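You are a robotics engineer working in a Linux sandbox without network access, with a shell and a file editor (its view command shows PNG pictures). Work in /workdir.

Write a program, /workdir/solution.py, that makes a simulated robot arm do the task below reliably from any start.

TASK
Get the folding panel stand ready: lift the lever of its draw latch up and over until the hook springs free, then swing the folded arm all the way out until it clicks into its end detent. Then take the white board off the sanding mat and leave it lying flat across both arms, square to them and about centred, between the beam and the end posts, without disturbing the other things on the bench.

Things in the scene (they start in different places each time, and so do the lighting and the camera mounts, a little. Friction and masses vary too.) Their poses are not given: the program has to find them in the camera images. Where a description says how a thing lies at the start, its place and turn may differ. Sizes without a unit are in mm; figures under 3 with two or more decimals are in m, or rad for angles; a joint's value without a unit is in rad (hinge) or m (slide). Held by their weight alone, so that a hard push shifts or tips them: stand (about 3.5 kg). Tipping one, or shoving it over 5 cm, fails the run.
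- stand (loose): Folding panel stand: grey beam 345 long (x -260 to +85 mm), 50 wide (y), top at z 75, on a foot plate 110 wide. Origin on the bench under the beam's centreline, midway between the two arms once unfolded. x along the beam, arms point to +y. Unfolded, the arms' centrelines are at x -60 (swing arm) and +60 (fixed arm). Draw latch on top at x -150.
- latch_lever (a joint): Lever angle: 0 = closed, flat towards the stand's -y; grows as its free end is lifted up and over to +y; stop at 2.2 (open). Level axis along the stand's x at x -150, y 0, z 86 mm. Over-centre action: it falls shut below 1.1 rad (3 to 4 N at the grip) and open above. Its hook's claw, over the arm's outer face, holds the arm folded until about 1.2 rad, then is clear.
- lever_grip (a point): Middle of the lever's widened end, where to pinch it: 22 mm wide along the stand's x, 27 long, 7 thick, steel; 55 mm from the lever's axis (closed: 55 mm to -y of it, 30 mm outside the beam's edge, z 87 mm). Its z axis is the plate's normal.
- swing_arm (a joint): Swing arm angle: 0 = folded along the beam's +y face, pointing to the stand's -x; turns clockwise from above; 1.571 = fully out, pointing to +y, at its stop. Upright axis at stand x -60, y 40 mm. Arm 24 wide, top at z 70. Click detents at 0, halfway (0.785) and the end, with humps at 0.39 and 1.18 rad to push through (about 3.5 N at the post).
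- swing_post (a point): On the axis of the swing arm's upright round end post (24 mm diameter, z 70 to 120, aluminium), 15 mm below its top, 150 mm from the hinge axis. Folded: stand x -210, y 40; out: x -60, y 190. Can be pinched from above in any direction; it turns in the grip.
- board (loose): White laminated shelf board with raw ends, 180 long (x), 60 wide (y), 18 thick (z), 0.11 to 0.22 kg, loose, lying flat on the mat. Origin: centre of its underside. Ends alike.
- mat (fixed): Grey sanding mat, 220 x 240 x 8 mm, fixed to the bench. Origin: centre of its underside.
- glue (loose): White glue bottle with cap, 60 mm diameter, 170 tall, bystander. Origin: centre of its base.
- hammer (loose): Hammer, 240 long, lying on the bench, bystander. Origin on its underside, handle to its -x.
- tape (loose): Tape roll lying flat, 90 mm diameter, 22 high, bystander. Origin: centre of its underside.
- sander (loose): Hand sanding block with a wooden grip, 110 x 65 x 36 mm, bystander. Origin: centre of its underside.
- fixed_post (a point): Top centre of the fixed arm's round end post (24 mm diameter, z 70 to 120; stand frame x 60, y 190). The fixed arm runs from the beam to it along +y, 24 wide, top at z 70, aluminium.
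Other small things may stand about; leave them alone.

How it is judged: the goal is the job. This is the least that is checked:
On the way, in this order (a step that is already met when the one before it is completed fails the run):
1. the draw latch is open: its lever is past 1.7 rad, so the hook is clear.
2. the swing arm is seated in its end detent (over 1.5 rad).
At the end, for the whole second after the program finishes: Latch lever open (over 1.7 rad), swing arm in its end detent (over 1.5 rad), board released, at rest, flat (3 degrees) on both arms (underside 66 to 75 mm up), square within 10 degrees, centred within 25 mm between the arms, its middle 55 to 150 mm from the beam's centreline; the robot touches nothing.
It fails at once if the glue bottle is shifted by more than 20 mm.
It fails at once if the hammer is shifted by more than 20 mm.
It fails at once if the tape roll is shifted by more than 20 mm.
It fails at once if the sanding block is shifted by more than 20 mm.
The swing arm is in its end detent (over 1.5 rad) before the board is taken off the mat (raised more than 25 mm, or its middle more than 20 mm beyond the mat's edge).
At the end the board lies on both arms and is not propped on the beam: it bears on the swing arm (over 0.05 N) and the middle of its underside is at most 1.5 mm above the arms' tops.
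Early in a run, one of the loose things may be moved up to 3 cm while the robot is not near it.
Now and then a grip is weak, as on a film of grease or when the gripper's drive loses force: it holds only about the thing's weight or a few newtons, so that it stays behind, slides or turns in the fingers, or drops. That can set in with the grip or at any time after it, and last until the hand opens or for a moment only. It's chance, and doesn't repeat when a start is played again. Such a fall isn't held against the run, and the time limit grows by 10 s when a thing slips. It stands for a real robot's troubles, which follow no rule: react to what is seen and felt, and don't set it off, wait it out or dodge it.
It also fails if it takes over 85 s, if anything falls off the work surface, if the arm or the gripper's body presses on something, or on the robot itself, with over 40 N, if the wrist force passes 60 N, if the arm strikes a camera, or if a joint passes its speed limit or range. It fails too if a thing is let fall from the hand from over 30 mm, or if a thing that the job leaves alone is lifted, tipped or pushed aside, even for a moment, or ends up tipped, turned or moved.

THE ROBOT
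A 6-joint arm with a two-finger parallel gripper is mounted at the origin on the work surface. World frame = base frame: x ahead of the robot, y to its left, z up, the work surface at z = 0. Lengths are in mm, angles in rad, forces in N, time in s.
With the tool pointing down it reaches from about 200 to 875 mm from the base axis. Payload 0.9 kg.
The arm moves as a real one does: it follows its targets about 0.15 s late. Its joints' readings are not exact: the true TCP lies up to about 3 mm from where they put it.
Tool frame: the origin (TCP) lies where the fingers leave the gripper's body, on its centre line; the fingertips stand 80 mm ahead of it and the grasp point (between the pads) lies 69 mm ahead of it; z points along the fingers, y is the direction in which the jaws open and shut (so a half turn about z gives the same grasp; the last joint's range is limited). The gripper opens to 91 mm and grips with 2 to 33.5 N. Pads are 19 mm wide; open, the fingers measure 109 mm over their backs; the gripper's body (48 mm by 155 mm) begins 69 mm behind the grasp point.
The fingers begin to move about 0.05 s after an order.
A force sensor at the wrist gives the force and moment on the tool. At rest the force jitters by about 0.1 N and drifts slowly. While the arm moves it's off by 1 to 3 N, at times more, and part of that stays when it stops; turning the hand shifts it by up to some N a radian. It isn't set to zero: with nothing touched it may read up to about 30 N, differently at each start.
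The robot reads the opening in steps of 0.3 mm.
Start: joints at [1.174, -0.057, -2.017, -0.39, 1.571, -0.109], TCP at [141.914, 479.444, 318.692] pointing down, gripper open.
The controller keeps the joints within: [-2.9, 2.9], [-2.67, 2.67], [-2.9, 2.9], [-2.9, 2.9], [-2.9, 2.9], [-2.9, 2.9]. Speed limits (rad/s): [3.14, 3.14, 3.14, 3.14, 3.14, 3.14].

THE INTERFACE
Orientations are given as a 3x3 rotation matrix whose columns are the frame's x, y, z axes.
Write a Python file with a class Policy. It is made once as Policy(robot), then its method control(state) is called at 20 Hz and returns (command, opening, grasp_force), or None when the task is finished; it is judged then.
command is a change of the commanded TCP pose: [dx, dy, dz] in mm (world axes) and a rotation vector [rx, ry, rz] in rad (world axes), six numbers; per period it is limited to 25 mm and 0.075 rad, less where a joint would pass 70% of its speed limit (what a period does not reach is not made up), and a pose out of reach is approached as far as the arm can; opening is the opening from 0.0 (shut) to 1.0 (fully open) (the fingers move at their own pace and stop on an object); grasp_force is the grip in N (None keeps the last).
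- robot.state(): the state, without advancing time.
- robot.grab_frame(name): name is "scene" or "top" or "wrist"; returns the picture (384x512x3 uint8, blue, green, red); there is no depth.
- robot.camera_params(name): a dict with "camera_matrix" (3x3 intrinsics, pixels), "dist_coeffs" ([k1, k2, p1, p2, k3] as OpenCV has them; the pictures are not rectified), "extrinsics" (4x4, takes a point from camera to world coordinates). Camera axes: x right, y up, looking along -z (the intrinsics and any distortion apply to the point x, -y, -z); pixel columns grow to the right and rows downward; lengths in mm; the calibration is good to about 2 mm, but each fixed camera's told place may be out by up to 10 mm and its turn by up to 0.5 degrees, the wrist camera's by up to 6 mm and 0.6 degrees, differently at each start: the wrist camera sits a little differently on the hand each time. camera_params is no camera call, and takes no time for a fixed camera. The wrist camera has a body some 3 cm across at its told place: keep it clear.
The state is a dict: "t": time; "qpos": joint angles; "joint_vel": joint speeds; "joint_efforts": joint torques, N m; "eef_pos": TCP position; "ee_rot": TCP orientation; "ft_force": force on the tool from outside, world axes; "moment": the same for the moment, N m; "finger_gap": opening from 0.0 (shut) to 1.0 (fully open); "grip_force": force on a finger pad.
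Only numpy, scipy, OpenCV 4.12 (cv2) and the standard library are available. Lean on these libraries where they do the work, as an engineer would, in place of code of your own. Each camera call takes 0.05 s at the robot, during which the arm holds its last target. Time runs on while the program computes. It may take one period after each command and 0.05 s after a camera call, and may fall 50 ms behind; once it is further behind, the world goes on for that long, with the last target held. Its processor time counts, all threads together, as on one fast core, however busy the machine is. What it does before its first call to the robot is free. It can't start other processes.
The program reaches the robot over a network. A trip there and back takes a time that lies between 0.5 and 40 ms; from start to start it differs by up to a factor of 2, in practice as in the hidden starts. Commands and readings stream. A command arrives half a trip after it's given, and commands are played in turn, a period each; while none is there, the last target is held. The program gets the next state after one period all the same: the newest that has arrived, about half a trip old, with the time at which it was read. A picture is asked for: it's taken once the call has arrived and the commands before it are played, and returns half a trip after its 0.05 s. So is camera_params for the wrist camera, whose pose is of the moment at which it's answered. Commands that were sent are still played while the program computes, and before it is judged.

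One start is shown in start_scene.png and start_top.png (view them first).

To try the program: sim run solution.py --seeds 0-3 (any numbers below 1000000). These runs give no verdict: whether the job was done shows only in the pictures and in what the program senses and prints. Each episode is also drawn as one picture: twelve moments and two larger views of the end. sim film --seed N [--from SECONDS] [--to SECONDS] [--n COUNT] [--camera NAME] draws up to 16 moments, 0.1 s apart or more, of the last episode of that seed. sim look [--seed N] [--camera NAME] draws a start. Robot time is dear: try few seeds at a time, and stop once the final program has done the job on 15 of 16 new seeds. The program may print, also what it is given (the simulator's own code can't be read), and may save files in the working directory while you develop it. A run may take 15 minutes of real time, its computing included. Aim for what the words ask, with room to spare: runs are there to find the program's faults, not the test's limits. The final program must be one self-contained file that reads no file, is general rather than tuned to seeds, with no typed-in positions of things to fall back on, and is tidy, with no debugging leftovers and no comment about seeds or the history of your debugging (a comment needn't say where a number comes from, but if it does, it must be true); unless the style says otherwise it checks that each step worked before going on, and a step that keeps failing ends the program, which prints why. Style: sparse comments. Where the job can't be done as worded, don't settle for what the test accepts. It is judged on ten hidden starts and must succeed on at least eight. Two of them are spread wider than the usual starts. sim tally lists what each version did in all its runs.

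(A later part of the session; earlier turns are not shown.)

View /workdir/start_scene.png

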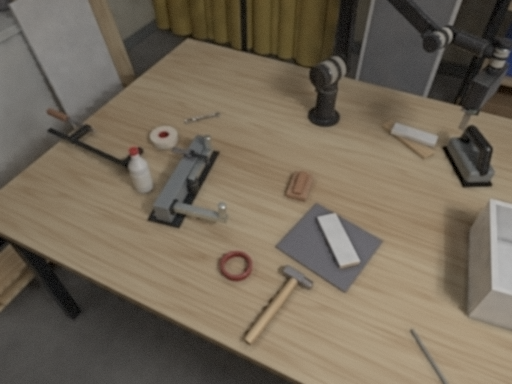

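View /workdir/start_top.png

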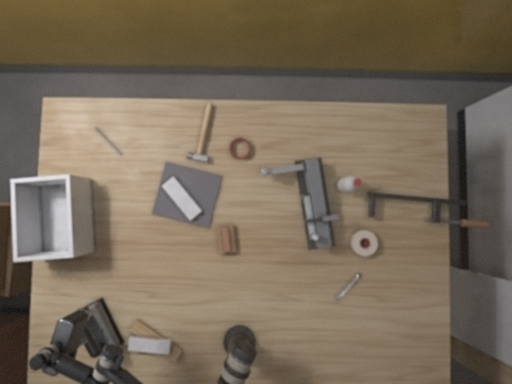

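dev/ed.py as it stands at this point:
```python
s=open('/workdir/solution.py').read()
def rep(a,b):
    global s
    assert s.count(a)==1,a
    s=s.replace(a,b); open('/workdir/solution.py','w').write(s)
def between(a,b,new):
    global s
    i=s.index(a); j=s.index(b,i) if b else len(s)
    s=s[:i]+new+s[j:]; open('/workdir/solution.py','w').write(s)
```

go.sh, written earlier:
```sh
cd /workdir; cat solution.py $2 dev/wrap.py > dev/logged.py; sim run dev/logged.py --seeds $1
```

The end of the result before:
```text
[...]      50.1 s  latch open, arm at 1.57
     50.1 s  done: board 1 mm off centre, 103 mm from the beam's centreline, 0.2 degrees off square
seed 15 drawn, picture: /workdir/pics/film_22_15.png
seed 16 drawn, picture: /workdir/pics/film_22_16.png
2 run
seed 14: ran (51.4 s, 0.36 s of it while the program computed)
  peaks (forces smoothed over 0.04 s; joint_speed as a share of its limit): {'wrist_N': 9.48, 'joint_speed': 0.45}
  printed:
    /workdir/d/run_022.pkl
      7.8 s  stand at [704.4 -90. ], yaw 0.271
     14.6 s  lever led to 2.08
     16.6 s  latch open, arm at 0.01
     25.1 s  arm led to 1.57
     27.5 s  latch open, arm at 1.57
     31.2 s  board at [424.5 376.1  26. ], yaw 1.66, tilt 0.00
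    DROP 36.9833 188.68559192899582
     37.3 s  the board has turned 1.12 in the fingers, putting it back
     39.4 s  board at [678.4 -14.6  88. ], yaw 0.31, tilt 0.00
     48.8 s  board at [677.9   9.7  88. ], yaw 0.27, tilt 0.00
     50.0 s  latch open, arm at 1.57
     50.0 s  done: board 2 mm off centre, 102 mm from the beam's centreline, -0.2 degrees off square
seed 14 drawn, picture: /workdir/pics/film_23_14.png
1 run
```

```bash
cd /workdir; cat solution.py | sed -n 1,420p; awk 'length>100{print FILENAME": "FNR}' solution.py
```

```bash
cd /workdir; sed -n '421,$p' solution.py
```

```text
"""Unlatch and unfold the panel stand, then lay the board across its arms.

The top camera finds things roughly; outline fits in wrist pictures place them exactly.
Lengths are in mm, angles in rad, forces in N.
"""
from collections import namedtuple
from functools import cached_property
from itertools import product

import cv2
import numpy as np
from scipy.optimize import least_squares
from scipy.spatial.transform import Rotation

cv2.setNumThreads(1)

DT = 0.05
FULL_OPENING = 91.0
GRASP_DEPTH = 69.0
TIP_DEPTH = 80.0
FINGER_ROOM = 24.0
TRAVEL_Z = 275.0            # TCP height at which fingers and board clear the glue bottle
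MAX_TWIST = 2.55            # hand yaw against the bearing from the base
ATTEMPTS = 4
UP = np.array([0.0, 0.0, 1.0])

LEVER_AXIS = np.array([-150.0, 0.0, 86.0])
LEVER_GRIP = np.array([0.0, -55.0, 1.0])
LEVER_WIDTH = 22.0
LEVER_OPEN = 2.2
HINGE = np.array([-60.0, 40.0, 0.0])
POST_GRIP = np.array([-150.0, 0.0, 105.0])
POST_WIDTH = 24.0
ARM_OUT = np.pi / 2
ARM_SEATED = 1.53
ARM_TOP = 70.0
BOARD = np.array([180.0, 60.0, 18.0])
BOARD_SEAT = np.array([0.0, 103.0, ARM_TOP + BOARD[2]])
MAT = np.array([220.0, 240.0, 8.0])


class Failure(Exception):
    pass


# ---------------------------------------------------------------- geometry

def frame(pos=(0, 0, 0), rotvec=(0, 0, 0)):
    T = np.eye(4)
    T[:3, :3] = cv2.Rodrigues(np.array(rotvec, float))[0]
    T[:3, 3] = pos
    return T


def upright(x, y, z, yaw):
    return frame((x, y, z), (0, 0, yaw))


def apply(T, points):
    return np.asarray(points, float) @ T[:3, :3].T + T[:3, 3]


def yaw_of(T):
    return np.arctan2(T[1, 0], T[0, 0])


def wrap(angle, period=2 * np.pi):
    return (angle + period / 2) % period - period / 2


def hand_rotation(pose):
    """A hand pose is (x, y, z, yaw, lean about world x, lean about world y)."""
    down = upright(0, 0, 0, pose[3])[:3, :3] * [1, -1, -1]
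    return frame(rotvec=(pose[4], pose[5], 0))[:3, :3] @ down


def hand_frame(pose):
    T = frame(pose[:3])
    T[:3, :3] = hand_rotation(pose)
    return T


def measured_hand(state):
    T = frame(state["eef_pos"])
    T[:3, :3] = state["ee_rot"]
    return T


def grasp_pose(point, yaw, lean=(0.0, 0.0)):
    pose = np.r_[point, yaw, lean]
    pose[:3] -= GRASP_DEPTH * hand_rotation(pose)[:, 2]
    return pose


def raised(pose, z):
    return np.r_[pose[:2], z, pose[3:]]


def jaw_yaw(yaw, point):
    """Of the two equivalent hand yaws, the one nearer the middle of the last joint's range."""
    bearing = np.arctan2(point[1], point[0])
    return bearing + wrap(yaw - bearing, np.pi)


def tilt_of(T):
    """The level rotation vector that takes the vertical to T's z axis."""
    axis = np.cross([0, 0, 1], T[:3, 2])
    return axis * np.arccos(np.clip(T[2, 2], -1, 1)) / (np.linalg.norm(axis) + 1e-9)


def lever_frame(angle):
    return frame(LEVER_AXIS, (-angle, 0, 0))


def arm_frame(angle):
    return frame(HINGE, (0, 0, -angle))


# ---------------------------------------------------------------- models

# Samples along a top face's rim. `drop` leads to the silhouette when the side below faces
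# the camera; `solids` are (frame, low corner, high corner) boxes that can hide samples.
Shape = namedtuple("Shape", "points tangents outward drop solids")


def block(lo, hi, silhouette=False, step=6.0):
    corners = np.array([[lo[0], lo[1], hi[2]], [hi[0], lo[1], hi[2]],
                        [hi[0], hi[1], hi[2]], [lo[0], hi[1], hi[2]]], float)
    points, tangents = [], []
    for a, b in zip(corners, np.roll(corners, -1, 0)):
        length = np.linalg.norm(b - a)
        along = np.linspace(3, length - 3, max(2, int(length / step)))
        points.append(a + np.outer(along, b - a) / length)
        tangents.append(np.tile((b - a) / length, (len(along), 1)))
    points, tangents = np.vstack(points), np.vstack(tangents)
    drop = np.tile([0, 0, (lo[2] - hi[2]) * silhouette], (len(points), 1))
    return Shape(points, tangents, np.cross(tangents, [0, 0, 1]), drop,
                 [(np.eye(4), np.array(lo, float), np.array(hi, float))])


def end_post(x, y):
    a = np.linspace(0, 2 * np.pi, 20, endpoint=False)
    outward = np.c_[np.cos(a), np.sin(a), 0 * a]
    return Shape([x, y, 120] + outward * POST_WIDTH / 2, np.cross([0, 0, 1], outward), outward,
                 0 * outward, [(np.eye(4), np.array([x - 12, y - 12, ARM_TOP]),
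                                np.array([x + 12, y + 12, 119.0]))])


def moved(shape, T):
    R = T[:3, :3].T
    return Shape(apply(T, shape.points), shape.tangents @ R, shape.outward @ R, shape.drop @ R,
                 [(T @ F, lo, hi) for F, lo, hi in shape.solids])


def union(*shapes):
    return Shape(*(np.vstack([s[i] for s in shapes]) for i in range(4)),
                 [solid for s in shapes for solid in s.solids])


STAND_BODY = union(block((-270, -55, 0), (95, 55, 8), True, 8),
                   block((-260, -25, 8), (85, 25, 75), True, 8),
                   block((48, 25, 50), (72, 202, ARM_TOP)), end_post(60, 190))
SWING_POST = end_post(-150, 0)
SWING_ARM = union(block((-162, -12, 50), (6, 12, ARM_TOP)), SWING_POST)
CLOSED_LATCH = union(moved(union(block((-9, -44, -2), (9, -4, 3), step=4),
                                 block((-11, -68.5, -2.5), (11, -41.5, 4.5), step=3)),
                           lever_frame(0)),
                     block((-157, 4, 84), (-143, 60, 88), step=4))
OPEN_LATCH = moved(union(block((-9, -44, -3), (9, -4, 2), step=4),
                         block((-11, -68.5, -4.5), (11, -41.5, 2.5), step=3)),
                   lever_frame(LEVER_OPEN) @ frame(rotvec=(0, np.pi, 0)))
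BOARD_SHAPE = block(-BOARD * [0.5, 0.5, 1], BOARD * [0.5, 0.5, 0], True, 4)   # origin on its top

# Undersides of the fingers, the gripper's body and the wrist camera, in the tool frame.
HAND_POINTS = np.array([*product((-10, 0, 10), (-52, -41, -30, 30, 41, 52), [TIP_DEPTH]),
                        *product(np.linspace(-24, 24, 4), np.linspace(-78, 78, 11), [0]),
                        *product((60, 77, 94), (-2, 15, 32), [-50])])
BOARD_POINTS = np.array([*product(np.linspace(-90, 90, 13), np.linspace(-30, 30, 5), [0])])

# (x0, x1, y0, y1, top) of the unfolded stand's beam, latch, arms and posts.
SKYLINE = np.array([(-260, 85, -25, 25, 75), (-165, -135, -10, 70, 145),
                    (-72, -48, 25, 202, 70), (48, 72, 25, 202, 70),
                    (-72, -48, 178, 202, 120), (48, 72, 178, 202, 120)])


def under_stand(stand, points, margin):
    """Whether any world point lies within or below a part of the unfolded stand."""
    x, y, z = apply(np.linalg.inv(stand), points).reshape(-1, 3).T[:, :, None]
    x0, x1, y0, y1, top = SKYLINE.T
    return np.any((x > x0 - margin) & (x < x1 + margin) & (y > y0 - margin) & (y < y1 + margin)
                  & (z < top))


def plan_pickup(stand, board, obstructed):
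    """Grasp pose nearest the board's middle that avoids the stand and the obstructed poses,
    and the level slide that frees the board from under the arms (zero if it is free)."""
    tilt = tilt_of(board)
    if np.linalg.norm(tilt) > 0.9:
        raise Failure("the board leans too steeply to be picked up")
    yaw = jaw_yaw(yaw_of(frame(rotvec=-tilt) @ board), board[:3, 3])
    top = apply(board, BOARD_POINTS)
    below_arms = top[top[:, 2] < ARM_TOP - 15]
    slides = [np.zeros(3)] + [stand[:3, :3] @ [d * np.cos(a), d * np.sin(a), 0]
                              for d in range(20, 241, 20) for a in np.radians(range(0, 181, 30))]
    for offset, tip_gap in product((0, 15, -15, 30, -30, 45, -45, 60, -60, 72, -72), (3, 8)):
        grip = [offset, 0, TIP_DEPTH - GRASP_DEPTH + tip_gap - BOARD[2]]
        pose = grasp_pose(apply(board, grip), yaw, tilt[:2])
        hand = apply(hand_frame(pose), HAND_POINTS)
        if under_stand(stand, hand, 5) or any(np.linalg.norm((pose - p)[:2]) < 25
                                              for p in obstructed):
            continue
        for slide in slides:
            path = np.linspace(0, 1, 16)[:, None, None] * slide
            if not (under_stand(stand, below_arms + slide, 12 if slide.any() else 3)
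                    or under_stand(stand, hand + path, 5)):
                return pose, slide
    raise Failure("the board lies where the hand cannot reach it")


def stand_shape(latch_open, arm):
    return union(STAND_BODY, OPEN_LATCH if latch_open else CLOSED_LATCH,
                 moved(SWING_ARM, arm_frame(arm)))


# ---------------------------------------------------------------- vision

def sample(image, uv, border=cv2.BORDER_CONSTANT):
    return cv2.remap(image, uv.astype(np.float32), None, cv2.INTER_LINEAR, borderMode=border)


class View:
    """An undistorted picture with its camera pose, and which pixels the hand leaves free."""

    def __init__(self, image, params, hand=None):
        self.K = np.array(params["camera_matrix"], float)
        self.told = np.array(params["extrinsics"], float) @ np.diag([1.0, -1, -1, 1])
        self.pose = self.told
        dist = np.array(params["dist_coeffs"], float)
        colour = cv2.undistort(image, self.K, dist).astype(np.float32)
        blue, green, red = cv2.split(cv2.GaussianBlur(colour, (0, 0), 0.7))
        self.light = (blue + green + red) / 3
        self.warmth = (red - blue) / (3 * self.light + 30)
        tint = cv2.GaussianBlur(red - blue, (0, 0), 0.8)
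        self.feature = cv2.merge([self.light, 1.5 * tint]) / np.median(self.light)
        self.free = np.zeros(self.light.shape, np.float32)
        self.free[6:-6, 6:-6] = 1
        if hand is not None:
            self.mask_hand(hand)

    def mask_hand(self, state):
        half = state["finger_gap"] * FULL_OPENING / 2
        fingers = [[*product((-10, 10), (s * (half - 7), s * (half + 12)), [83]),
                    *product((-20, 20), (s * (half - 7), s * (half + 20)), [0])] for s in (-1, 1)]
        for corners in fingers + [list(product((-26, 26), (-85, 85), (-20, 0)))]:
            uv = self.project(apply(measured_hand(state), corners))
            cv2.fillConvexPoly(self.free, cv2.convexHull(uv.astype(np.int32)), 0)

    @cached_property
    def gradient_tensor(self):
        smooth = cv2.GaussianBlur(self.feature, (0, 0), 2.0)
        gx, gy = (cv2.Sobel(smooth, cv2.CV_32F, *d, scale=1 / 8) for d in ((1, 0), (0, 1)))
        return cv2.merge([(a * b).sum(2) * self.free for a, b in ((gx, gx), (gx, gy), (gy, gy))])

    def project(self, points, pose=None):
        pose = self.pose if pose is None else pose
        h = (points - pose[:3, 3]) @ (pose[:3, :3] @ self.K.T)
        return h[..., :2] / h[..., 2:]

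    def outline(self, shape, T):
        """Visible samples of a shape at pose T: own coordinates, pixels and pixel normals."""
        eye = apply(np.linalg.inv(T), self.pose[:3, 3])
        facing = np.sum((eye - shape.points) * shape.outward, 1) > 0
        points = shape.points + shape.drop * facing[:, None]
        keep = np.ones(len(points), bool)
        for F, lo, hi in shape.solids:
            inverse = np.linalg.inv(F)
            start = apply(inverse, points + 0.5 * shape.outward + [0, 0, 0.5])
            ray = apply(inverse, eye) - start + 1e-9
            a, b = (lo - start) / ray, (hi - start) / ray
            keep &= np.minimum(a, b).max(1).clip(0) > np.maximum(a, b).min(1)
        uv = self.project(apply(T, points))
        along = self.project(apply(T, points + shape.tangents)) - uv
        normals = along[:, ::-1] * [1, -1] / (np.linalg.norm(along, axis=1)[:, None] + 1e-9)
        keep &= sample(self.free, uv[None])[0] > 0.99
        return points[keep], uv[keep], normals[keep]

    def edges(self, uv, normals, reach):
        """Offset along each normal to the likeliest edge within reach, and its contrast."""
        steps = np.arange(-reach - 2, reach + 2.1, 0.5)
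        profile = sample(self.feature, uv[:, None] + steps[:, None] * normals[:, None],
                         cv2.BORDER_REPLICATE)
        slope = np.linalg.norm(profile[:, 3:] - profile[:, :-3], axis=2) / 1.5
        offsets = (steps[3:] + steps[:-3])[1:-1] / 2
        left, mid, right = slope[:, :-2], slope[:, 1:-1], slope[:, 2:]
        strength = mid * ((mid >= left) & (mid > right))
        best = np.argmax(np.sqrt(strength) * np.exp(-0.5 * (offsets / reach) ** 2), 1)
        at = np.arange(len(uv)), best
        shift = 0.25 * (left[at] - right[at]) / np.minimum(left[at] - 2 * mid[at] + right[at], -1e-6)
        return offsets[best] + shift.clip(-0.25, 0.25), strength[at]

    def support(self, shape, T, tolerance=1.5):
        """The share of a shape's visible outline that lies on an edge."""
        _, uv, normals = self.outline(shape, T)
        if len(uv) < 10:
            return 0.0
        offset, contrast = self.edges(uv, normals, 2 * tolerance)
        return np.mean(np.exp(-0.5 * (offset / tolerance) ** 2) * np.minimum(contrast / 0.08, 1))

    def plan(self, centre, half_size, z, cell):
        """The picture as a map of the plane at height z: (world points, greyness, whiteness)."""
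        axis = np.arange(-half_size, half_size + 1, cell)
        x, y = np.meshgrid(centre[0] + axis, centre[1] + axis)
        grid = np.dstack([x, y, np.full_like(x, z, float)])
        uv = self.project(grid)
        warmth, light, free = (sample(m, uv) for m in (self.warmth, self.light, self.free))
        wood = (warmth > 0.07) & (free > 0.99)
        if wood.sum() < 50:
            raise Failure("the bench is not visible")
        grey = np.clip(1.6 - 2 * warmth / np.median(warmth[wood]), 0, 1) * free
        white = grey * np.clip(light / np.median(light[wood]) - 0.6, 0, 1)
        return grid, grey.astype(np.float32), white.astype(np.float32)


def match_patches(grid, image, rectangles, yaws, allowed=True):
    """Best (x, y, yaw, score) for (x0, x1, y0, y1) rectangles that stand out from their rims."""
    cell = grid[0, 1, 0] - grid[0, 0, 0]
    rim = 18
    radius = max(np.hypot(x, y) for r in rectangles for x in r[:2] for y in r[2:]) + 1.5 * rim
    n = int(radius / cell)
    x, y = np.meshgrid(*[np.arange(-n, n + 1) * cell] * 2)
    insides, grown = ([(x > x0 - m) & (x < x1 + m) & (y > y0 - m) & (y < y1 + m)
                       for x0, x1, y0, y1 in rectangles] for m in (0, rim))
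    rims = [g & ~np.any(insides, 0) for g in grown]
    kernel = np.mean([a / a.sum() - b / b.sum() for a, b in zip(insides, rims)], 0)
    best = (0.0, 0.0, 0.0, -1.0)
    for yaw in yaws:
        turn = cv2.getRotationMatrix2D((n, n), -np.degrees(yaw), 1)
        turned = cv2.warpAffine(kernel.astype(np.float32), turn, kernel.shape)
        score = cv2.filter2D(image, -1, turned, borderType=cv2.BORDER_CONSTANT) * allowed
        at = np.unravel_index(np.argmax(score), score.shape)
        if score[at] > best[3]:
            best = (*grid[at][:2], yaw, score[at])
    return best


def bench_plan(view, z):
    grid, grey, white = view.plan((450, 0), 550, z, 7.0)
    distance = np.hypot(grid[..., 0], grid[..., 1])
    return grid, grey, white, (distance > 200) & (distance < 875)


def spot_stand(view):
    grid, grey, _, reachable = bench_plan(view, 45)
    parts = [(-270, -90, -55, 55), (-90, 95, -55, 55), (48, 72, 55, 202)]
    x, y, yaw, score = match_patches(grid, grey, parts, np.radians(range(0, 360, 6)), reachable)
    return upright(x, y, 0, wrap(yaw)) if score > 0.4 else None


def spot_mat(view):
    grid, grey, _, reachable = bench_plan(view, MAT[2])
    x, y, yaw, score = match_patches(grid, grey, [centred(MAT)], np.radians(range(0, 180, 6)),
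                                     reachable)
    return upright(x, y, 0, yaw) if score > 0.4 else None


def centred(size):
    return np.outer(size[:2], [-0.5, 0.5]).ravel()


def match_board(grid, white, allowed=True):
    x, y, yaw, score = match_patches(grid, white, [centred(BOARD)], np.radians(range(0, 180, 6)),
                                     allowed)
    return upright(x, y, grid[0, 0, 2], yaw) if score > 0.22 else None


def spot_board(view, first_view, mat):
    """The board among whatever is white on the mat, or has turned white since the first picture."""
    z = MAT[2] + BOARD[2]
    grid, _, white, reachable = bench_plan(view, z)
    on_mat = np.all(abs(apply(np.linalg.inv(mat), grid)[..., :2]) < MAT[:2] / 2 + 30, axis=2)
    before = bench_plan(first_view, z)[2] * ~on_mat
    return match_board(grid, np.maximum(white - before, 0), reachable)


def search_outline(view, shape, T, span=56, turn=0.14):
    """Slide and turn a shape on the bench to where its outline best meets the picture's edges."""
    points, _, normals = (a[::2] for a in view.outline(shape, T))
    if len(points) < 10:
        return T
    nx, ny = normals.T.astype(np.float32)
    shifts = np.array(list(product(np.arange(-span, span + 1, 4.0), repeat=2)))
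    pivot = apply(T, points).mean(0) * [1, 1, 0]
    to_pixels = view.pose[:3, :3] @ view.K.T
    best, best_score = T, -1
    for angle in np.arange(-turn, turn + 0.01, 0.035):
        turned = frame(pivot, (0, 0, angle)) @ frame(-pivot) @ T
        h = ((apply(turned, points) - view.pose[:3, 3]) @ to_pixels).astype(np.float32) \
            + (shifts @ to_pixels[:2]).astype(np.float32)[:, None]
        s = sample(view.gradient_tensor, h[..., :2] / h[..., 2:])
        across = s[..., 0] * nx * nx + 2 * s[..., 1] * nx * ny + s[..., 2] * ny * ny
        score = np.sqrt(across.clip(0, 0.05 ** 2)).mean(1)
        if score.max() > best_score:
            best, best_score = frame((*shifts[score.argmax()], 0)) @ turned, score.max()
    return best


ON_BENCH = np.array([100, 100, 0, 0, 0, 1.0])
IN_SPACE = np.array([100, 100, 100, 1.0, 1.0, 1.0])
IN_HAND = np.array([5, 3, 3, 0.02, 0.2, 0.02])
MOUNT_SPREAD = np.array([3, 3, 3, 0.004, 0.004, 0.004])


def fit_outline(views, shape, T, spread=ON_BENCH, reaches=(7, 4, 2.5), mount=None):
    """Refine pose T against the views; given a wrist mount correction, refine that as well."""
    loose = spread > 0
    count = loose.sum()

    def unpack(v):
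        step = np.zeros(6)
        step[loose] = v[:count] * spread[loose]
solution.py: 298
solution.py: 497
```

```text
        if mount is None:
            return T @ frame(step[:3], step[3:]), [view.pose for view in views]
        correction = frame(*np.split(v[count:] * MOUNT_SPREAD, 2))
        return T @ frame(step[:3], step[3:]), [view.told @ correction for view in views]

    def residuals(v):
        pose, cameras = unpack(v)
        terms = [v]
        for view, camera, (points, targets, normals, weight) in zip(views, cameras, matches):
            miss = np.sum((view.project(apply(pose, points), camera) - targets) * normals, 1)
            terms.append(weight * miss / (1 + (2 * miss / reach) ** 2) ** 0.4)
        return np.concatenate(terms)

    v = np.r_[np.zeros(count), [] if mount is None else mount / MOUNT_SPREAD]
    for reach in reaches:
        matches = []
        for view in views:
            points, uv, normals = view.outline(shape, unpack(v)[0])
            if len(points) < 10:
                return T, mount
            offset, contrast = view.edges(uv, normals, reach)
            matches.append((points, uv + offset[:, None] * normals, normals,
                            0.2 * np.minimum(contrast / 0.08, 1)))
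        v = least_squares(residuals, v, x_scale="jac", max_nfev=6).x
        for view, camera in zip(views, unpack(v)[1]):
            view.pose = camera
    return unpack(v)[0], None if mount is None else v[count:] * MOUNT_SPREAD


def board_support(view, board):
    """Outline support with the short ends counting as much as the long sides."""
    ends = abs(BOARD_SHAPE.outward[:, 0]) > 0.5
    return np.mean([view.support(Shape(*(a[part] for a in BOARD_SHAPE[:4]), []), board)
                    for part in (ends, ~ends)])


def detect_board(view, guess):
    """The board's pose in space from one wrist picture (or None), and whether its outline fits."""
    cell = 5.0
    grid, _, white = view.plan(guess[:2, 3], 240, guess[2, 3], cell)
    patch = match_board(grid, white)
    if patch is None:
        return None, False
    eye = view.pose[:3, 3]

    def whiteness(T):
        rays = apply(T, 0.8 * BOARD_POINTS) - eye
        on_plan = eye + rays * (patch[2, 3] - eye[2]) / rays[:, 2:]
        return np.percentile(sample(white, (on_plan - grid[0, 0])[None, :, :2] / cell), 35)

    best, best_support = patch, 0.66
    for z, pitch in ((guess[2, 3], 0), (BOARD[2], 0), (BOARD_SEAT[2], 0),
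                     (40, 0.25), (40, -0.25), (65, 0.55), (65, -0.55)):
        centre = eye + (patch[:3, 3] - eye) * (eye[2] - z) / (eye[2] - patch[2, 3])
        board = upright(*centre, yaw_of(patch)) @ frame(rotvec=(0, pitch, 0))
        board = search_outline(view, BOARD_SHAPE, board, 20, 0.07)
        board, _ = fit_outline([view], BOARD_SHAPE, board, IN_SPACE, (10, 6, 3, 3))
        support = board_support(view, board)
        if (support > best_support and 5 < board[2, 3] < 160
                and whiteness(board) > max(0.2, 0.75 * whiteness(patch))):
            best, best_support = board, support
        if best_support > 0.9:
            break
    return best, best is not patch


def detect_held_board(view, expected, offset):
    """The pose of a board that may have turned about the jaws' axis, gripped `offset` along it."""
    pivot = np.array([offset, 0, -BOARD[2] / 2])
    turned = max((expected @ frame(pivot, (0, a, 0)) @ frame(-pivot)
                  for a in sorted(np.arange(-1.28, 1.3, 0.04), key=abs)),
                 key=lambda T: view.support(BOARD_SHAPE, T, 4.0))
    return fit_outline([view], BOARD_SHAPE, turned, IN_HAND, (10, 6, 3))[0]


def read_arm_angle(view, stand):
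    """The swing arm's angle. The dark foot plate has edges like the folded arm's and is ruled out."""
    def score(angle):
        T = stand @ arm_frame(angle)
        spine = apply(T, np.linspace([-130, 0, ARM_TOP], [-20, 0, ARM_TOP], 12))
        light = np.median(sample(view.feature, view.project(spine)[None])[0, :, 0])
        return view.support(SWING_ARM, T) * np.clip(light / 0.8, 0.5, 1)

    candidates = [max(np.arange(low, high, 0.015), key=score)
                  for low, high in ((0, 0.39), (0.39, 1.18), (1.18, ARM_OUT + 0.05))]
    return max(candidates, key=lambda a: score(a) + view.support(SWING_POST, stand @ arm_frame(a)))


def read_stand(view, guess):
    """(outline support, pose, latch open, arm angle) of the stand close to a guessed pose."""
    stand, _ = fit_outline([view], STAND_BODY, guess)
    latch_open = view.support(OPEN_LATCH, stand) > view.support(CLOSED_LATCH, stand)
    arm = read_arm_angle(view, stand)
    shape = stand_shape(latch_open, arm)
    stand, _ = fit_outline([view], shape, stand, reaches=(3, 2.5))
    return view.support(shape, stand), stand, latch_open, arm


# ---------------------------------------------------------------- robot

class Policy:
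    """The job is a generator that yields one pose change per control period."""

    def __init__(self, robot):
        self.robot = robot
        self.state = robot.state()
        self.pose = np.r_[self.state["eef_pos"], yaw_of(self.state["ee_rot"]), 0, 0]
        self.gap, self.squeeze = FULL_OPENING, 10.0
        self.wrist_params = robot.camera_params("wrist")
        self.camera_on_hand = (np.linalg.inv(measured_hand(self.state))
                               @ self.wrist_params["extrinsics"])
        self.mount = np.zeros(6)
        self.free_forces = []
        self.zero = np.zeros(3)
        self.spin = np.zeros(2)
        self.home = self.pose
        self.first_view = self.stand = self.mat = None
        self.latch_open, self.arm = False, 0.0
        self.obstructed = []
        self.steps = self.job()

    def control(self, state):
        self.state = state
        try:
            return next(self.steps), self.gap / FULL_OPENING, self.squeeze
        except StopIteration:
            return None
        except Failure as reason:
            self.say(f"giving up: {reason}")
            return None

    def say(self, text):
        print(f"{self.state['t']:5.1f} s  {text}")

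    # ---- sensing

    def opening(self):
        return self.state["finger_gap"] * FULL_OPENING

    def holds(self, width):
        return abs(self.opening() - width) < 7

    def spin_basis(self):
        c, s = self.state["ee_rot"][:2, 0]
        return np.array([[c, -s], [s, c], [0, 0]])

    def force(self):
        return self.state["ft_force"] - self.zero - self.spin_basis() @ self.spin

    def tare(self):
        """Zero the force sensor in free air; part of its offset turns with the hand."""
        self.free_forces.append((np.c_[np.eye(3), self.spin_basis()], self.state["ft_force"]))
        A, b = (np.concatenate(part) for part in zip(*self.free_forces))
        self.spin = np.linalg.lstsq(A, b, rcond=0.02)[0][3:]
        self.zero = self.state["ft_force"] - self.spin_basis() @ self.spin

    def top_view(self):
        return View(self.robot.grab_frame("top"), self.robot.camera_params("top"))

    def wrist_view(self):
        """A picture at rest, or of a thing that moves with the hand."""
        image = self.robot.grab_frame("wrist")
        camera = measured_hand(self.state) @ self.camera_on_hand
        view = View(image, {**self.wrist_params, "extrinsics": camera}, self.state)
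        view.pose = view.told @ frame(self.mount[:3], self.mount[3:])
        return view

    # ---- motion

    def step(self, pose):
        turn = Rotation.from_matrix(hand_rotation(pose) @ hand_rotation(self.pose).T)
        command = np.r_[pose[:3] - self.pose[:3], turn.as_rotvec()]
        self.pose = np.array(pose, float)
        yield command

    def wait(self, seconds):
        for _ in range(round(seconds / DT)):
            yield np.zeros(6)

    @staticmethod
    def ramp(seconds):
        n = max(2, int(np.ceil(seconds / DT)))
        u = (np.arange(n) + 0.5) / n
        speed = np.sin(np.pi / 2 * np.minimum(np.minimum(u, 1 - u) / 0.3, 1)) ** 2
        return np.cumsum(speed) / speed.sum()

    def move(self, goal, speed=300.0, stop=None):
        """Go straight to a pose at a mean speed; False if stop() cut the move short."""
        start, change = self.pose, goal - self.pose
        distance = np.linalg.norm(change[:3])
        seconds = max(distance / speed, np.sqrt(distance / 450), np.linalg.norm(change[3:]) / 0.95)
        for share in self.ramp(seconds):
            if stop and stop():
                return False
            yield from self.step(start + share * change)
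        return True

    def travel(self, goal, stop=None):
        """Go to a pose at or above travelling height, rising to that height first."""
        if self.pose[2] < TRAVEL_Z - 5:
            if not (yield from self.move(raised(self.pose, TRAVEL_Z), 200, stop)):
                return False
        return (yield from self.move(goal, stop=stop))

    def settle(self):
        """Come to rest in free air and take the hand's real pose as the commanded one."""
        goal = self.pose
        for _ in range(2):
            yield from self.wait(0.5)
            yaw = yaw_of(frame(rotvec=(*goal[4:], 0))[:3, :3].T @ self.state["ee_rot"])
            self.pose = np.r_[self.state["eef_pos"], goal[3] + wrap(yaw - goal[3]), goal[4:]]
            if np.linalg.norm((self.pose - goal)[:4] * [1, 1, 1, 100]) < 6:
                break
            yield from self.move(goal, 150)
        self.tare()

    def set_gap(self, gap):
        self.gap = gap
        yield from self.wait(0.2)
        for _ in range(30):
            before = self.opening()
            yield from self.wait(2 * DT)
            if abs(self.opening() - before) < 0.5:
                return

    def pinch(self, pose, width, squeeze):
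        """Come down the hand's axis on a thing of known width and close; True if it is held."""
        self.gap, self.squeeze = width + FINGER_ROOM, squeeze
        axis = np.r_[hand_rotation(pose)[:, 2], 0, 0, 0]
        above = pose - 40 * axis
        yield from self.travel(raised(above, TRAVEL_Z))
        if not (yield from self.move(above, 200, lambda: self.force()[2] > 12)):
            return False
        yield from self.settle()
        if not (yield from self.move(pose, 50, lambda: np.linalg.norm(self.force()) > 8)):
            return False
        yield from self.wait(0.3)
        if self.force()[2] > 3:
            yield from self.move(pose - 4 * axis)
        yield from self.set_gap(0.0)
        return self.holds(width)

    def let_go(self, width):
        yield from self.set_gap(width + FINGER_ROOM)
        yield from self.move(self.pose - np.r_[45 * hand_rotation(self.pose)[:, 2], 0, 0, 0], 120)
        yield from self.move(raised(self.pose, max(self.pose[2], TRAVEL_Z)))
        self.gap = FULL_OPENING

    def look(self, point, yaw, z):
        """A wrist picture from TCP height z, with a point in the area above the fingers."""
        bearing = np.arctan2(point[1], point[0])
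        yaw = bearing + np.clip(wrap(yaw - bearing), -MAX_TWIST, MAX_TWIST)
        back = 77 - 0.16 * (z + 69 - point[2])
        goal = np.r_[point[:2] - back * np.array([np.cos(yaw), np.sin(yaw)]), z, yaw, 0, 0]
        return (yield from self.picture_from(goal))

    def picture_from(self, pose):
        yield from self.travel(pose)
        yield from self.settle()
        return self.wrist_view()

    def follow_arc(self, pose_at, start, end, seconds, width, limit):
        """Lead a pinched handle round its hinge, giving way to any load that does not turn it.

        Returns the angle reached, early if the handle is lost or resists with over `limit`.
        """
        give, load, angle = np.zeros(3), np.zeros(3), start
        for share in self.ramp(seconds):
            tangent = (pose_at(angle + 0.01) - pose_at(angle))[:3]
            tangent /= np.linalg.norm(tangent)
            load += 0.5 * (self.force() - load)
            resistance = -load @ tangent
            if not self.holds(width) or resistance > limit or np.linalg.norm(load) > 30:
                break
            side = load + resistance * tangent
            excess = max(np.linalg.norm(side) - 3.5, 0)
            give += min(0.04 * excess, 0.5) * side / (np.linalg.norm(side) + 1e-9)
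            angle = start + share * (end - start)
            yield from self.step(pose_at(angle) + np.r_[give, 0, 0, 0])
        yield from self.wait(0.25)
        return angle

    # ---- the stand

    def survey_stand(self, guess):
        """Find the stand and the wrist camera's true mount from three hand directions.

        The stand may be moved meanwhile, so pictures are retaken until all three agree.
        """
        shape = stand_shape(False, 0)
        stations = (((-85, 40, 70), np.pi / 2, 350), ((-165, 0, 70), 0, 320),
                    ((-140, 0, 70), -np.pi / 2, TRAVEL_Z))
        marks = [HINGE, HINGE + POST_GRIP]
        views, seen = {}, {}
        for rounds in range(ATTEMPTS):
            for k in (0, 1, 2) if rounds == 0 else (1, 0) if rounds % 2 else (1, 2):
                point, turn, z = stations[k]
                views[k] = yield from self.look(apply(guess, point), yaw_of(guess) + turn, z)
                guess = search_outline(views[k], shape, guess)
                guess = seen[k] = fit_outline([views[k]], shape, guess, reaches=(7,))[0]
            stand, mount = fit_outline(list(views.values()), shape, guess, reaches=(12, 7, 4, 2.5),
                                       mount=np.zeros(6))
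            alone = [fit_outline([views[k]], shape, seen[k], reaches=(12, 6, 3))[0] for k in views]
            scatter = max(abs(apply(T, marks) - apply(stand, marks)).max() for T in alone)
            if scatter < 2 and min(view.support(shape, stand) for view in views.values()) > 0.5:
                self.stand, self.mount = stand, mount
                self.say(f"stand at {stand[:2, 3].round(1)}, yaw {yaw_of(stand):.3f}")
                return
            self.say(f"the pictures of the stand disagree by {scatter:.1f} mm")
        raise Failure("the stand cannot be located")

    def inspect_stand(self, point, yaw, z):
        """Update the stand's pose, latch and arm angle from one wrist picture."""
        view = yield from self.look(apply(self.stand, point), yaw, z)
        reading = read_stand(view, self.stand)
        if reading[0] < 0.65:
            shifted = search_outline(view, stand_shape(self.latch_open, self.arm), self.stand)
            reading = max(reading, read_stand(view, shifted), key=lambda r: r[0])
        if reading[0] < 0.35:
            raise Failure("the stand is no longer where it was")
        _, self.stand, self.latch_open, self.arm = reading
        self.say(f"latch {'open' if self.latch_open else 'closed'}, arm at {self.arm:.2f}")

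    def open_latch(self):
        def pose_at(angle):
            yaw = jaw_yaw(yaw_of(self.stand) - np.pi / 2, apply(self.stand, LEVER_AXIS))
            return grasp_pose(apply(self.stand @ lever_frame(angle), LEVER_GRIP), yaw)

        for _ in range(ATTEMPTS):
            if (yield from self.pinch(pose_at(0), LEVER_WIDTH, 13.0)):
                angle = yield from self.follow_arc(pose_at, 0, LEVER_OPEN - 0.12, 3.5,
                                                   LEVER_WIDTH, 18)
                self.say(f"lever led to {angle:.2f}")
            yield from self.let_go(LEVER_WIDTH)
            yield from self.inspect_stand((-150, 0, 70), self.pose[3], 310)
            if self.latch_open:
                return
        raise Failure("the latch does not open")

    def swing_arm_out(self):
        def pose_at(angle):
            half_way = jaw_yaw(yaw_of(self.stand) - ARM_OUT / 2, apply(self.stand, HINGE))
            return grasp_pose(apply(self.stand @ arm_frame(angle), POST_GRIP),
                              half_way + ARM_OUT / 2 - angle)

        for _ in range(ATTEMPTS):
            if (yield from self.pinch(pose_at(self.arm), POST_WIDTH, 10.0)):
                angle = yield from self.follow_arc(pose_at, self.arm, ARM_OUT,
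                                                   1 + 2 * (ARM_OUT - self.arm), POST_WIDTH, 13)
                self.say(f"arm led to {angle:.2f}")
            yield from self.let_go(POST_WIDTH)
            yield from self.inspect_stand((-80, 90, 70), self.pose[3], 370)
            if self.arm >= ARM_SEATED:
                return
        raise Failure("the swing arm does not reach its end detent")

    # ---- the board

    def laid_flat(self, view, board):
        """The pose refitted as lying on the bench, mat or arms if that fits, else unchanged."""
        on_mat = np.all(abs(apply(np.linalg.inv(self.mat), board[:3, 3])[:2]) < MAT[:2] / 2)
        for z in (BOARD[2] + MAT[2] * on_mat, BOARD_SEAT[2]):
            if abs(board[2, 3] - z) < 12 and np.linalg.norm(tilt_of(board)) < 0.15:
                flat = upright(*board[:2, 3], z, yaw_of(board))
                flat, _ = fit_outline([view], BOARD_SHAPE, flat, reaches=(5, 3))
                if view.support(BOARD_SHAPE, flat) > 0.65:
                    return flat
        return board

    def locate_board(self, guess):
        """The board's pose seen from straight above it, where its top hides its sides, or None."""
        for _ in range(3):
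            yaw = jaw_yaw(yaw_of(guess), guess[:3, 3])
            back = 15 * np.array([np.cos(yaw), np.sin(yaw)])
            height = max(guess[2, 3] + 230, 300)
            view = yield from self.picture_from(np.r_[guess[:2, 3] - back, height, yaw, 0, 0])
            board, fits = detect_board(view, guess)
            if board is None:
                return None
            if (fits and np.linalg.norm((board - guess)[:2, 3]) < 25
                    and abs(wrap(yaw_of(board) - yaw, np.pi)) < 0.35):
                return self.laid_flat(view, board)
            guess = board
        return None

    def find_board(self, guess):
        for _ in range(3):
            board = None if guess is None else (yield from self.locate_board(guess))
            if board is not None:
                self.say(f"board at {board[:3, 3].round(1)}, yaw {yaw_of(board):.2f}, "
                         f"tilt {np.linalg.norm(tilt_of(board)):.2f}")
                return board
            self.say("searching the whole bench for the board")
            yield from self.travel(self.home)
            yield from self.settle()
            guess = spot_board(self.top_view(), self.first_view, self.mat)
        raise Failure("the board cannot be found lying on a broad face")

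    def seated(self, board):
        local = np.linalg.inv(self.stand) @ board
        return (np.all(abs(local[:3, 3] - BOARD_SEAT) < [12, 18, 1])
                and abs(wrap(yaw_of(local), np.pi)) < 0.08
                and np.linalg.norm(tilt_of(local)) < 0.03)

    def board_lost(self):
        return not self.holds(BOARD[1])

    def held_board(self, in_hand):
        """Where the board is in the hand now, and by how much it has turned there."""
        hand = measured_hand(self.state)
        expected = hand @ in_hand
        offset = apply(np.linalg.inv(in_hand), [0, 0, GRASP_DEPTH])[0]
        board = detect_held_board(self.wrist_view(), expected, offset)
        return np.linalg.inv(hand) @ board, np.linalg.norm(tilt_of(np.linalg.inv(expected) @ board))

    def put_back(self, in_hand):
        """Stand a dangling board's low end on the mat and lower it flat about that end."""
        hand = hand_frame(np.r_[self.pose[:4], 0, 0])
        ends = apply(hand @ in_hand, BOARD * [(-0.5, 0, -1), (0.5, 0, -1)])
        low = ends[np.argmin(ends[:, 2])] - apply(hand, [0, 0, GRASP_DEPTH])
        out = hand[:3, 0] * np.sign(low @ hand[:3, 0])
        radius = np.linalg.norm(low)
        foot = apply(self.mat, [0, 0, MAT[2]]) + BOARD[0] / 2 * out
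        yaw = self.pose[3]

        def pose_at(slope):
            return grasp_pose(foot + radius * (np.sin(slope) * UP - np.cos(slope) * out), yaw)

        def stop():
            return self.board_lost() or np.linalg.norm(self.force()) > 15

        start, end = np.arcsin(np.clip(-low[2] / radius, 0, 1)), np.arcsin(16 / radius)
        high = TRAVEL_Z - low[2]
        if ((yield from self.move(raised(self.pose, high), 150, self.board_lost))
                and (yield from self.move(raised(pose_at(start), high), 250, self.board_lost))
                and (yield from self.move(pose_at(start) + np.r_[20 * UP, 0, 0, 0], 150, stop))):
            self.tare()
            self.squeeze = 12.0
            yield from self.move(pose_at(start), 40, stop)
            for share in self.ramp(0.4 + 1.5 * (start - end)):
                if stop():
                    break
                yield from self.step(pose_at(start + share * (end - start)))
            yield from self.wait(0.2)

    def carry_board(self, board):
        """Take the board to its seat; True if it was set down there."""
        def pushed(load):
            return lambda: self.board_lost() or np.linalg.norm(self.force()) > load

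        def lower():
            self.tare()
            yield from self.move(raised(seat, seat[2] + 14), 90, pushed(10))
            yield from self.wait(0.35)
            if np.linalg.norm(self.force()) < 3.5:
                self.tare()
            yield from self.move(raised(seat, seat[2] - 10), 15,
                                 lambda: self.board_lost() or self.force()[2] > 5)

        pose, slide = plan_pickup(self.stand, board, self.obstructed)
        in_hand = np.linalg.inv(hand_frame(pose)) @ board
        if not (yield from self.pinch(pose, BOARD[1], 30.0)):
            if self.gap > 0:
                self.say("the fingers met something on the way down")
                self.obstructed.append(pose)
            return False
        if slide.any():
            yield from self.move(self.pose + np.r_[3 * UP, 0, 0, 0])
            if not (yield from self.move(self.pose + np.r_[slide, 0, 0, 0], 60, pushed(12))):
                return False
        point = apply(self.stand, BOARD_SEAT)
        seat = np.r_[0, 0, 0, jaw_yaw(yaw_of(self.stand), point), 0, 0]
        seat[:3] = point - (hand_frame(seat) @ in_hand)[:3, 3]

        stages = ((self.move(raised(self.pose, TRAVEL_Z), 170, self.board_lost), 0.25),
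                  (self.move(raised(seat, TRAVEL_Z), 280, self.board_lost), 0.5),
                  (lower(), 0.3))
        for stage, allowed_turn in stages:
            yield from stage
            yield from self.wait(0.15)
            if self.board_lost():
                self.say("the board slipped from the fingers")
                return False
            now, turn = self.held_board(in_hand)
            if turn > allowed_turn:
                self.say(f"the board has turned {turn:.2f} in the fingers, putting it back")
                yield from self.put_back(now)
                return False
        return True

    def place_board(self, guess):
        for carries in range(ATTEMPTS + 2):
            board = yield from self.find_board(guess)
            if self.seated(board):
                return board
            if carries > ATTEMPTS:
                break
            if (yield from self.carry_board(board)):
                guess = self.stand @ frame(BOARD_SEAT)
            else:
                guess = upright(*self.pose[:2], BOARD[2] + MAT[2], self.pose[3])
            yield from self.let_go(BOARD[1])
        raise Failure("the board does not stay on the arms")

    def job(self):
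        self.first_view = self.top_view()
        stand, self.mat = spot_stand(self.first_view), spot_mat(self.first_view)
        if stand is None or self.mat is None:
            raise Failure("the top camera does not show the stand and the mat")
        board = spot_board(self.first_view, self.first_view, self.mat)
        yield from self.survey_stand(stand)
        for _ in range(2):
            if not self.latch_open:
                yield from self.open_latch()
            if self.arm < ARM_SEATED:
                yield from self.swing_arm_out()
            board = yield from self.place_board(board)
            yield from self.inspect_stand((-100, 60, 70), self.pose[3], 380)
            if self.latch_open and self.arm >= ARM_SEATED:
                x, y, _ = apply(np.linalg.inv(self.stand), board[:3, 3])
                skew = np.degrees(wrap(yaw_of(board) - yaw_of(self.stand), np.pi))
                self.say(f"done: board {x:.0f} mm off centre, {y:.0f} mm from the beam's "
                         f"centreline, {skew:.1f} degrees off square")
                return
        raise Failure("the latch or the swing arm does not stay in place")
```

```bash
cd /workdir/dev; python3 - <<'E'
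from ed import *
rep("place them exactly","place them precisely")
between("    def travel(self","    def settle",'''    def travel(self, goal):
        """Go to a pose at or above travelling height, rising to that height first."""
        if self.pose[2] < TRAVEL_Z - 5:
            yield from self.move(raised(self.pose, TRAVEL_Z), 200)
        yield from self.move(goal)

''')
rep('''        for _ in range(2):
            yield from self.wait(0.5)''','''        for last in (False, True):
            yield from self.wait(0.5)''')
rep("if np.linalg.norm((self.pose - goal)[:4]","if last or np.linalg.norm((self.pose - goal)[:4]")
rep("        back = 77 - 0.16 * (z + 69 - point[2])\n","        ahead, _, below = self.camera_on_hand[:3, 3]\n        back = ahead - 0.16 * (z - below - point[2])\n")
rep('''        shift = 0.25 * (left[at] - right[at]) / np.minimum(left[at] - 2 * mid[at] + right[at], -1e-6)
''','''        bend = np.minimum(left[at] - 2 * mid[at] + right[at], -1e-6)
        shift = 0.25 * (left[at] - right[at]) / bend
''')
rep("The swing arm's angle. The dark foot plate has edges like the folded arm's and is ruled out.","The swing arm's angle. Brightness tells the folded arm from the foot plate below it.")
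E
sed -i 's/if y<195:/if y<330:/' drop.py; cat >> drop.py <<'E'
    forced=0
    def locate_board(s,g):
        if s.dropped and not s.forced:
            s.forced=1; return None
        return (yield from _B0.locate_board(s,g))
E
sh go.sh 4 dev/drop.py
```

```text
seed 4: ran (58.63 s, 0.21 s of it while the program computed)
  peaks (forces smoothed over 0.04 s; joint_speed as a share of its limit): {'wrist_N': 9.88, 'joint_speed': 0.46}
  printed:
    /workdir/d/run_023.pkl
      7.9 s  stand at [ 627.2 -251.4], yaw -0.101
     14.7 s  lever led to 2.08
     16.6 s  latch open, arm at 0.00
     25.3 s  arm led to 1.57
     27.6 s  latch open, arm at 1.57
     31.6 s  board at [550.6 223.4  26. ], yaw 1.44, tilt 0.00
    DROP 36.925 328.9090547401744
     37.3 s  the board has turned 1.07 in the fingers, putting it back
     38.6 s  searching the whole bench for the board
     44.3 s  board at [609.3  -7.2  18. ], yaw 0.56, tilt 0.00
     56.1 s  board at [ 639.5 -149.1   88. ], yaw 3.04, tilt 0.00
     57.2 s  latch open, arm at 1.57
     57.2 s  done: board 2 mm off centre, 103 mm from the beam's centreline, 0.1 degrees off square
seed 4 drawn, picture: /workdir/pics/film_24_4.png
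1 run
```

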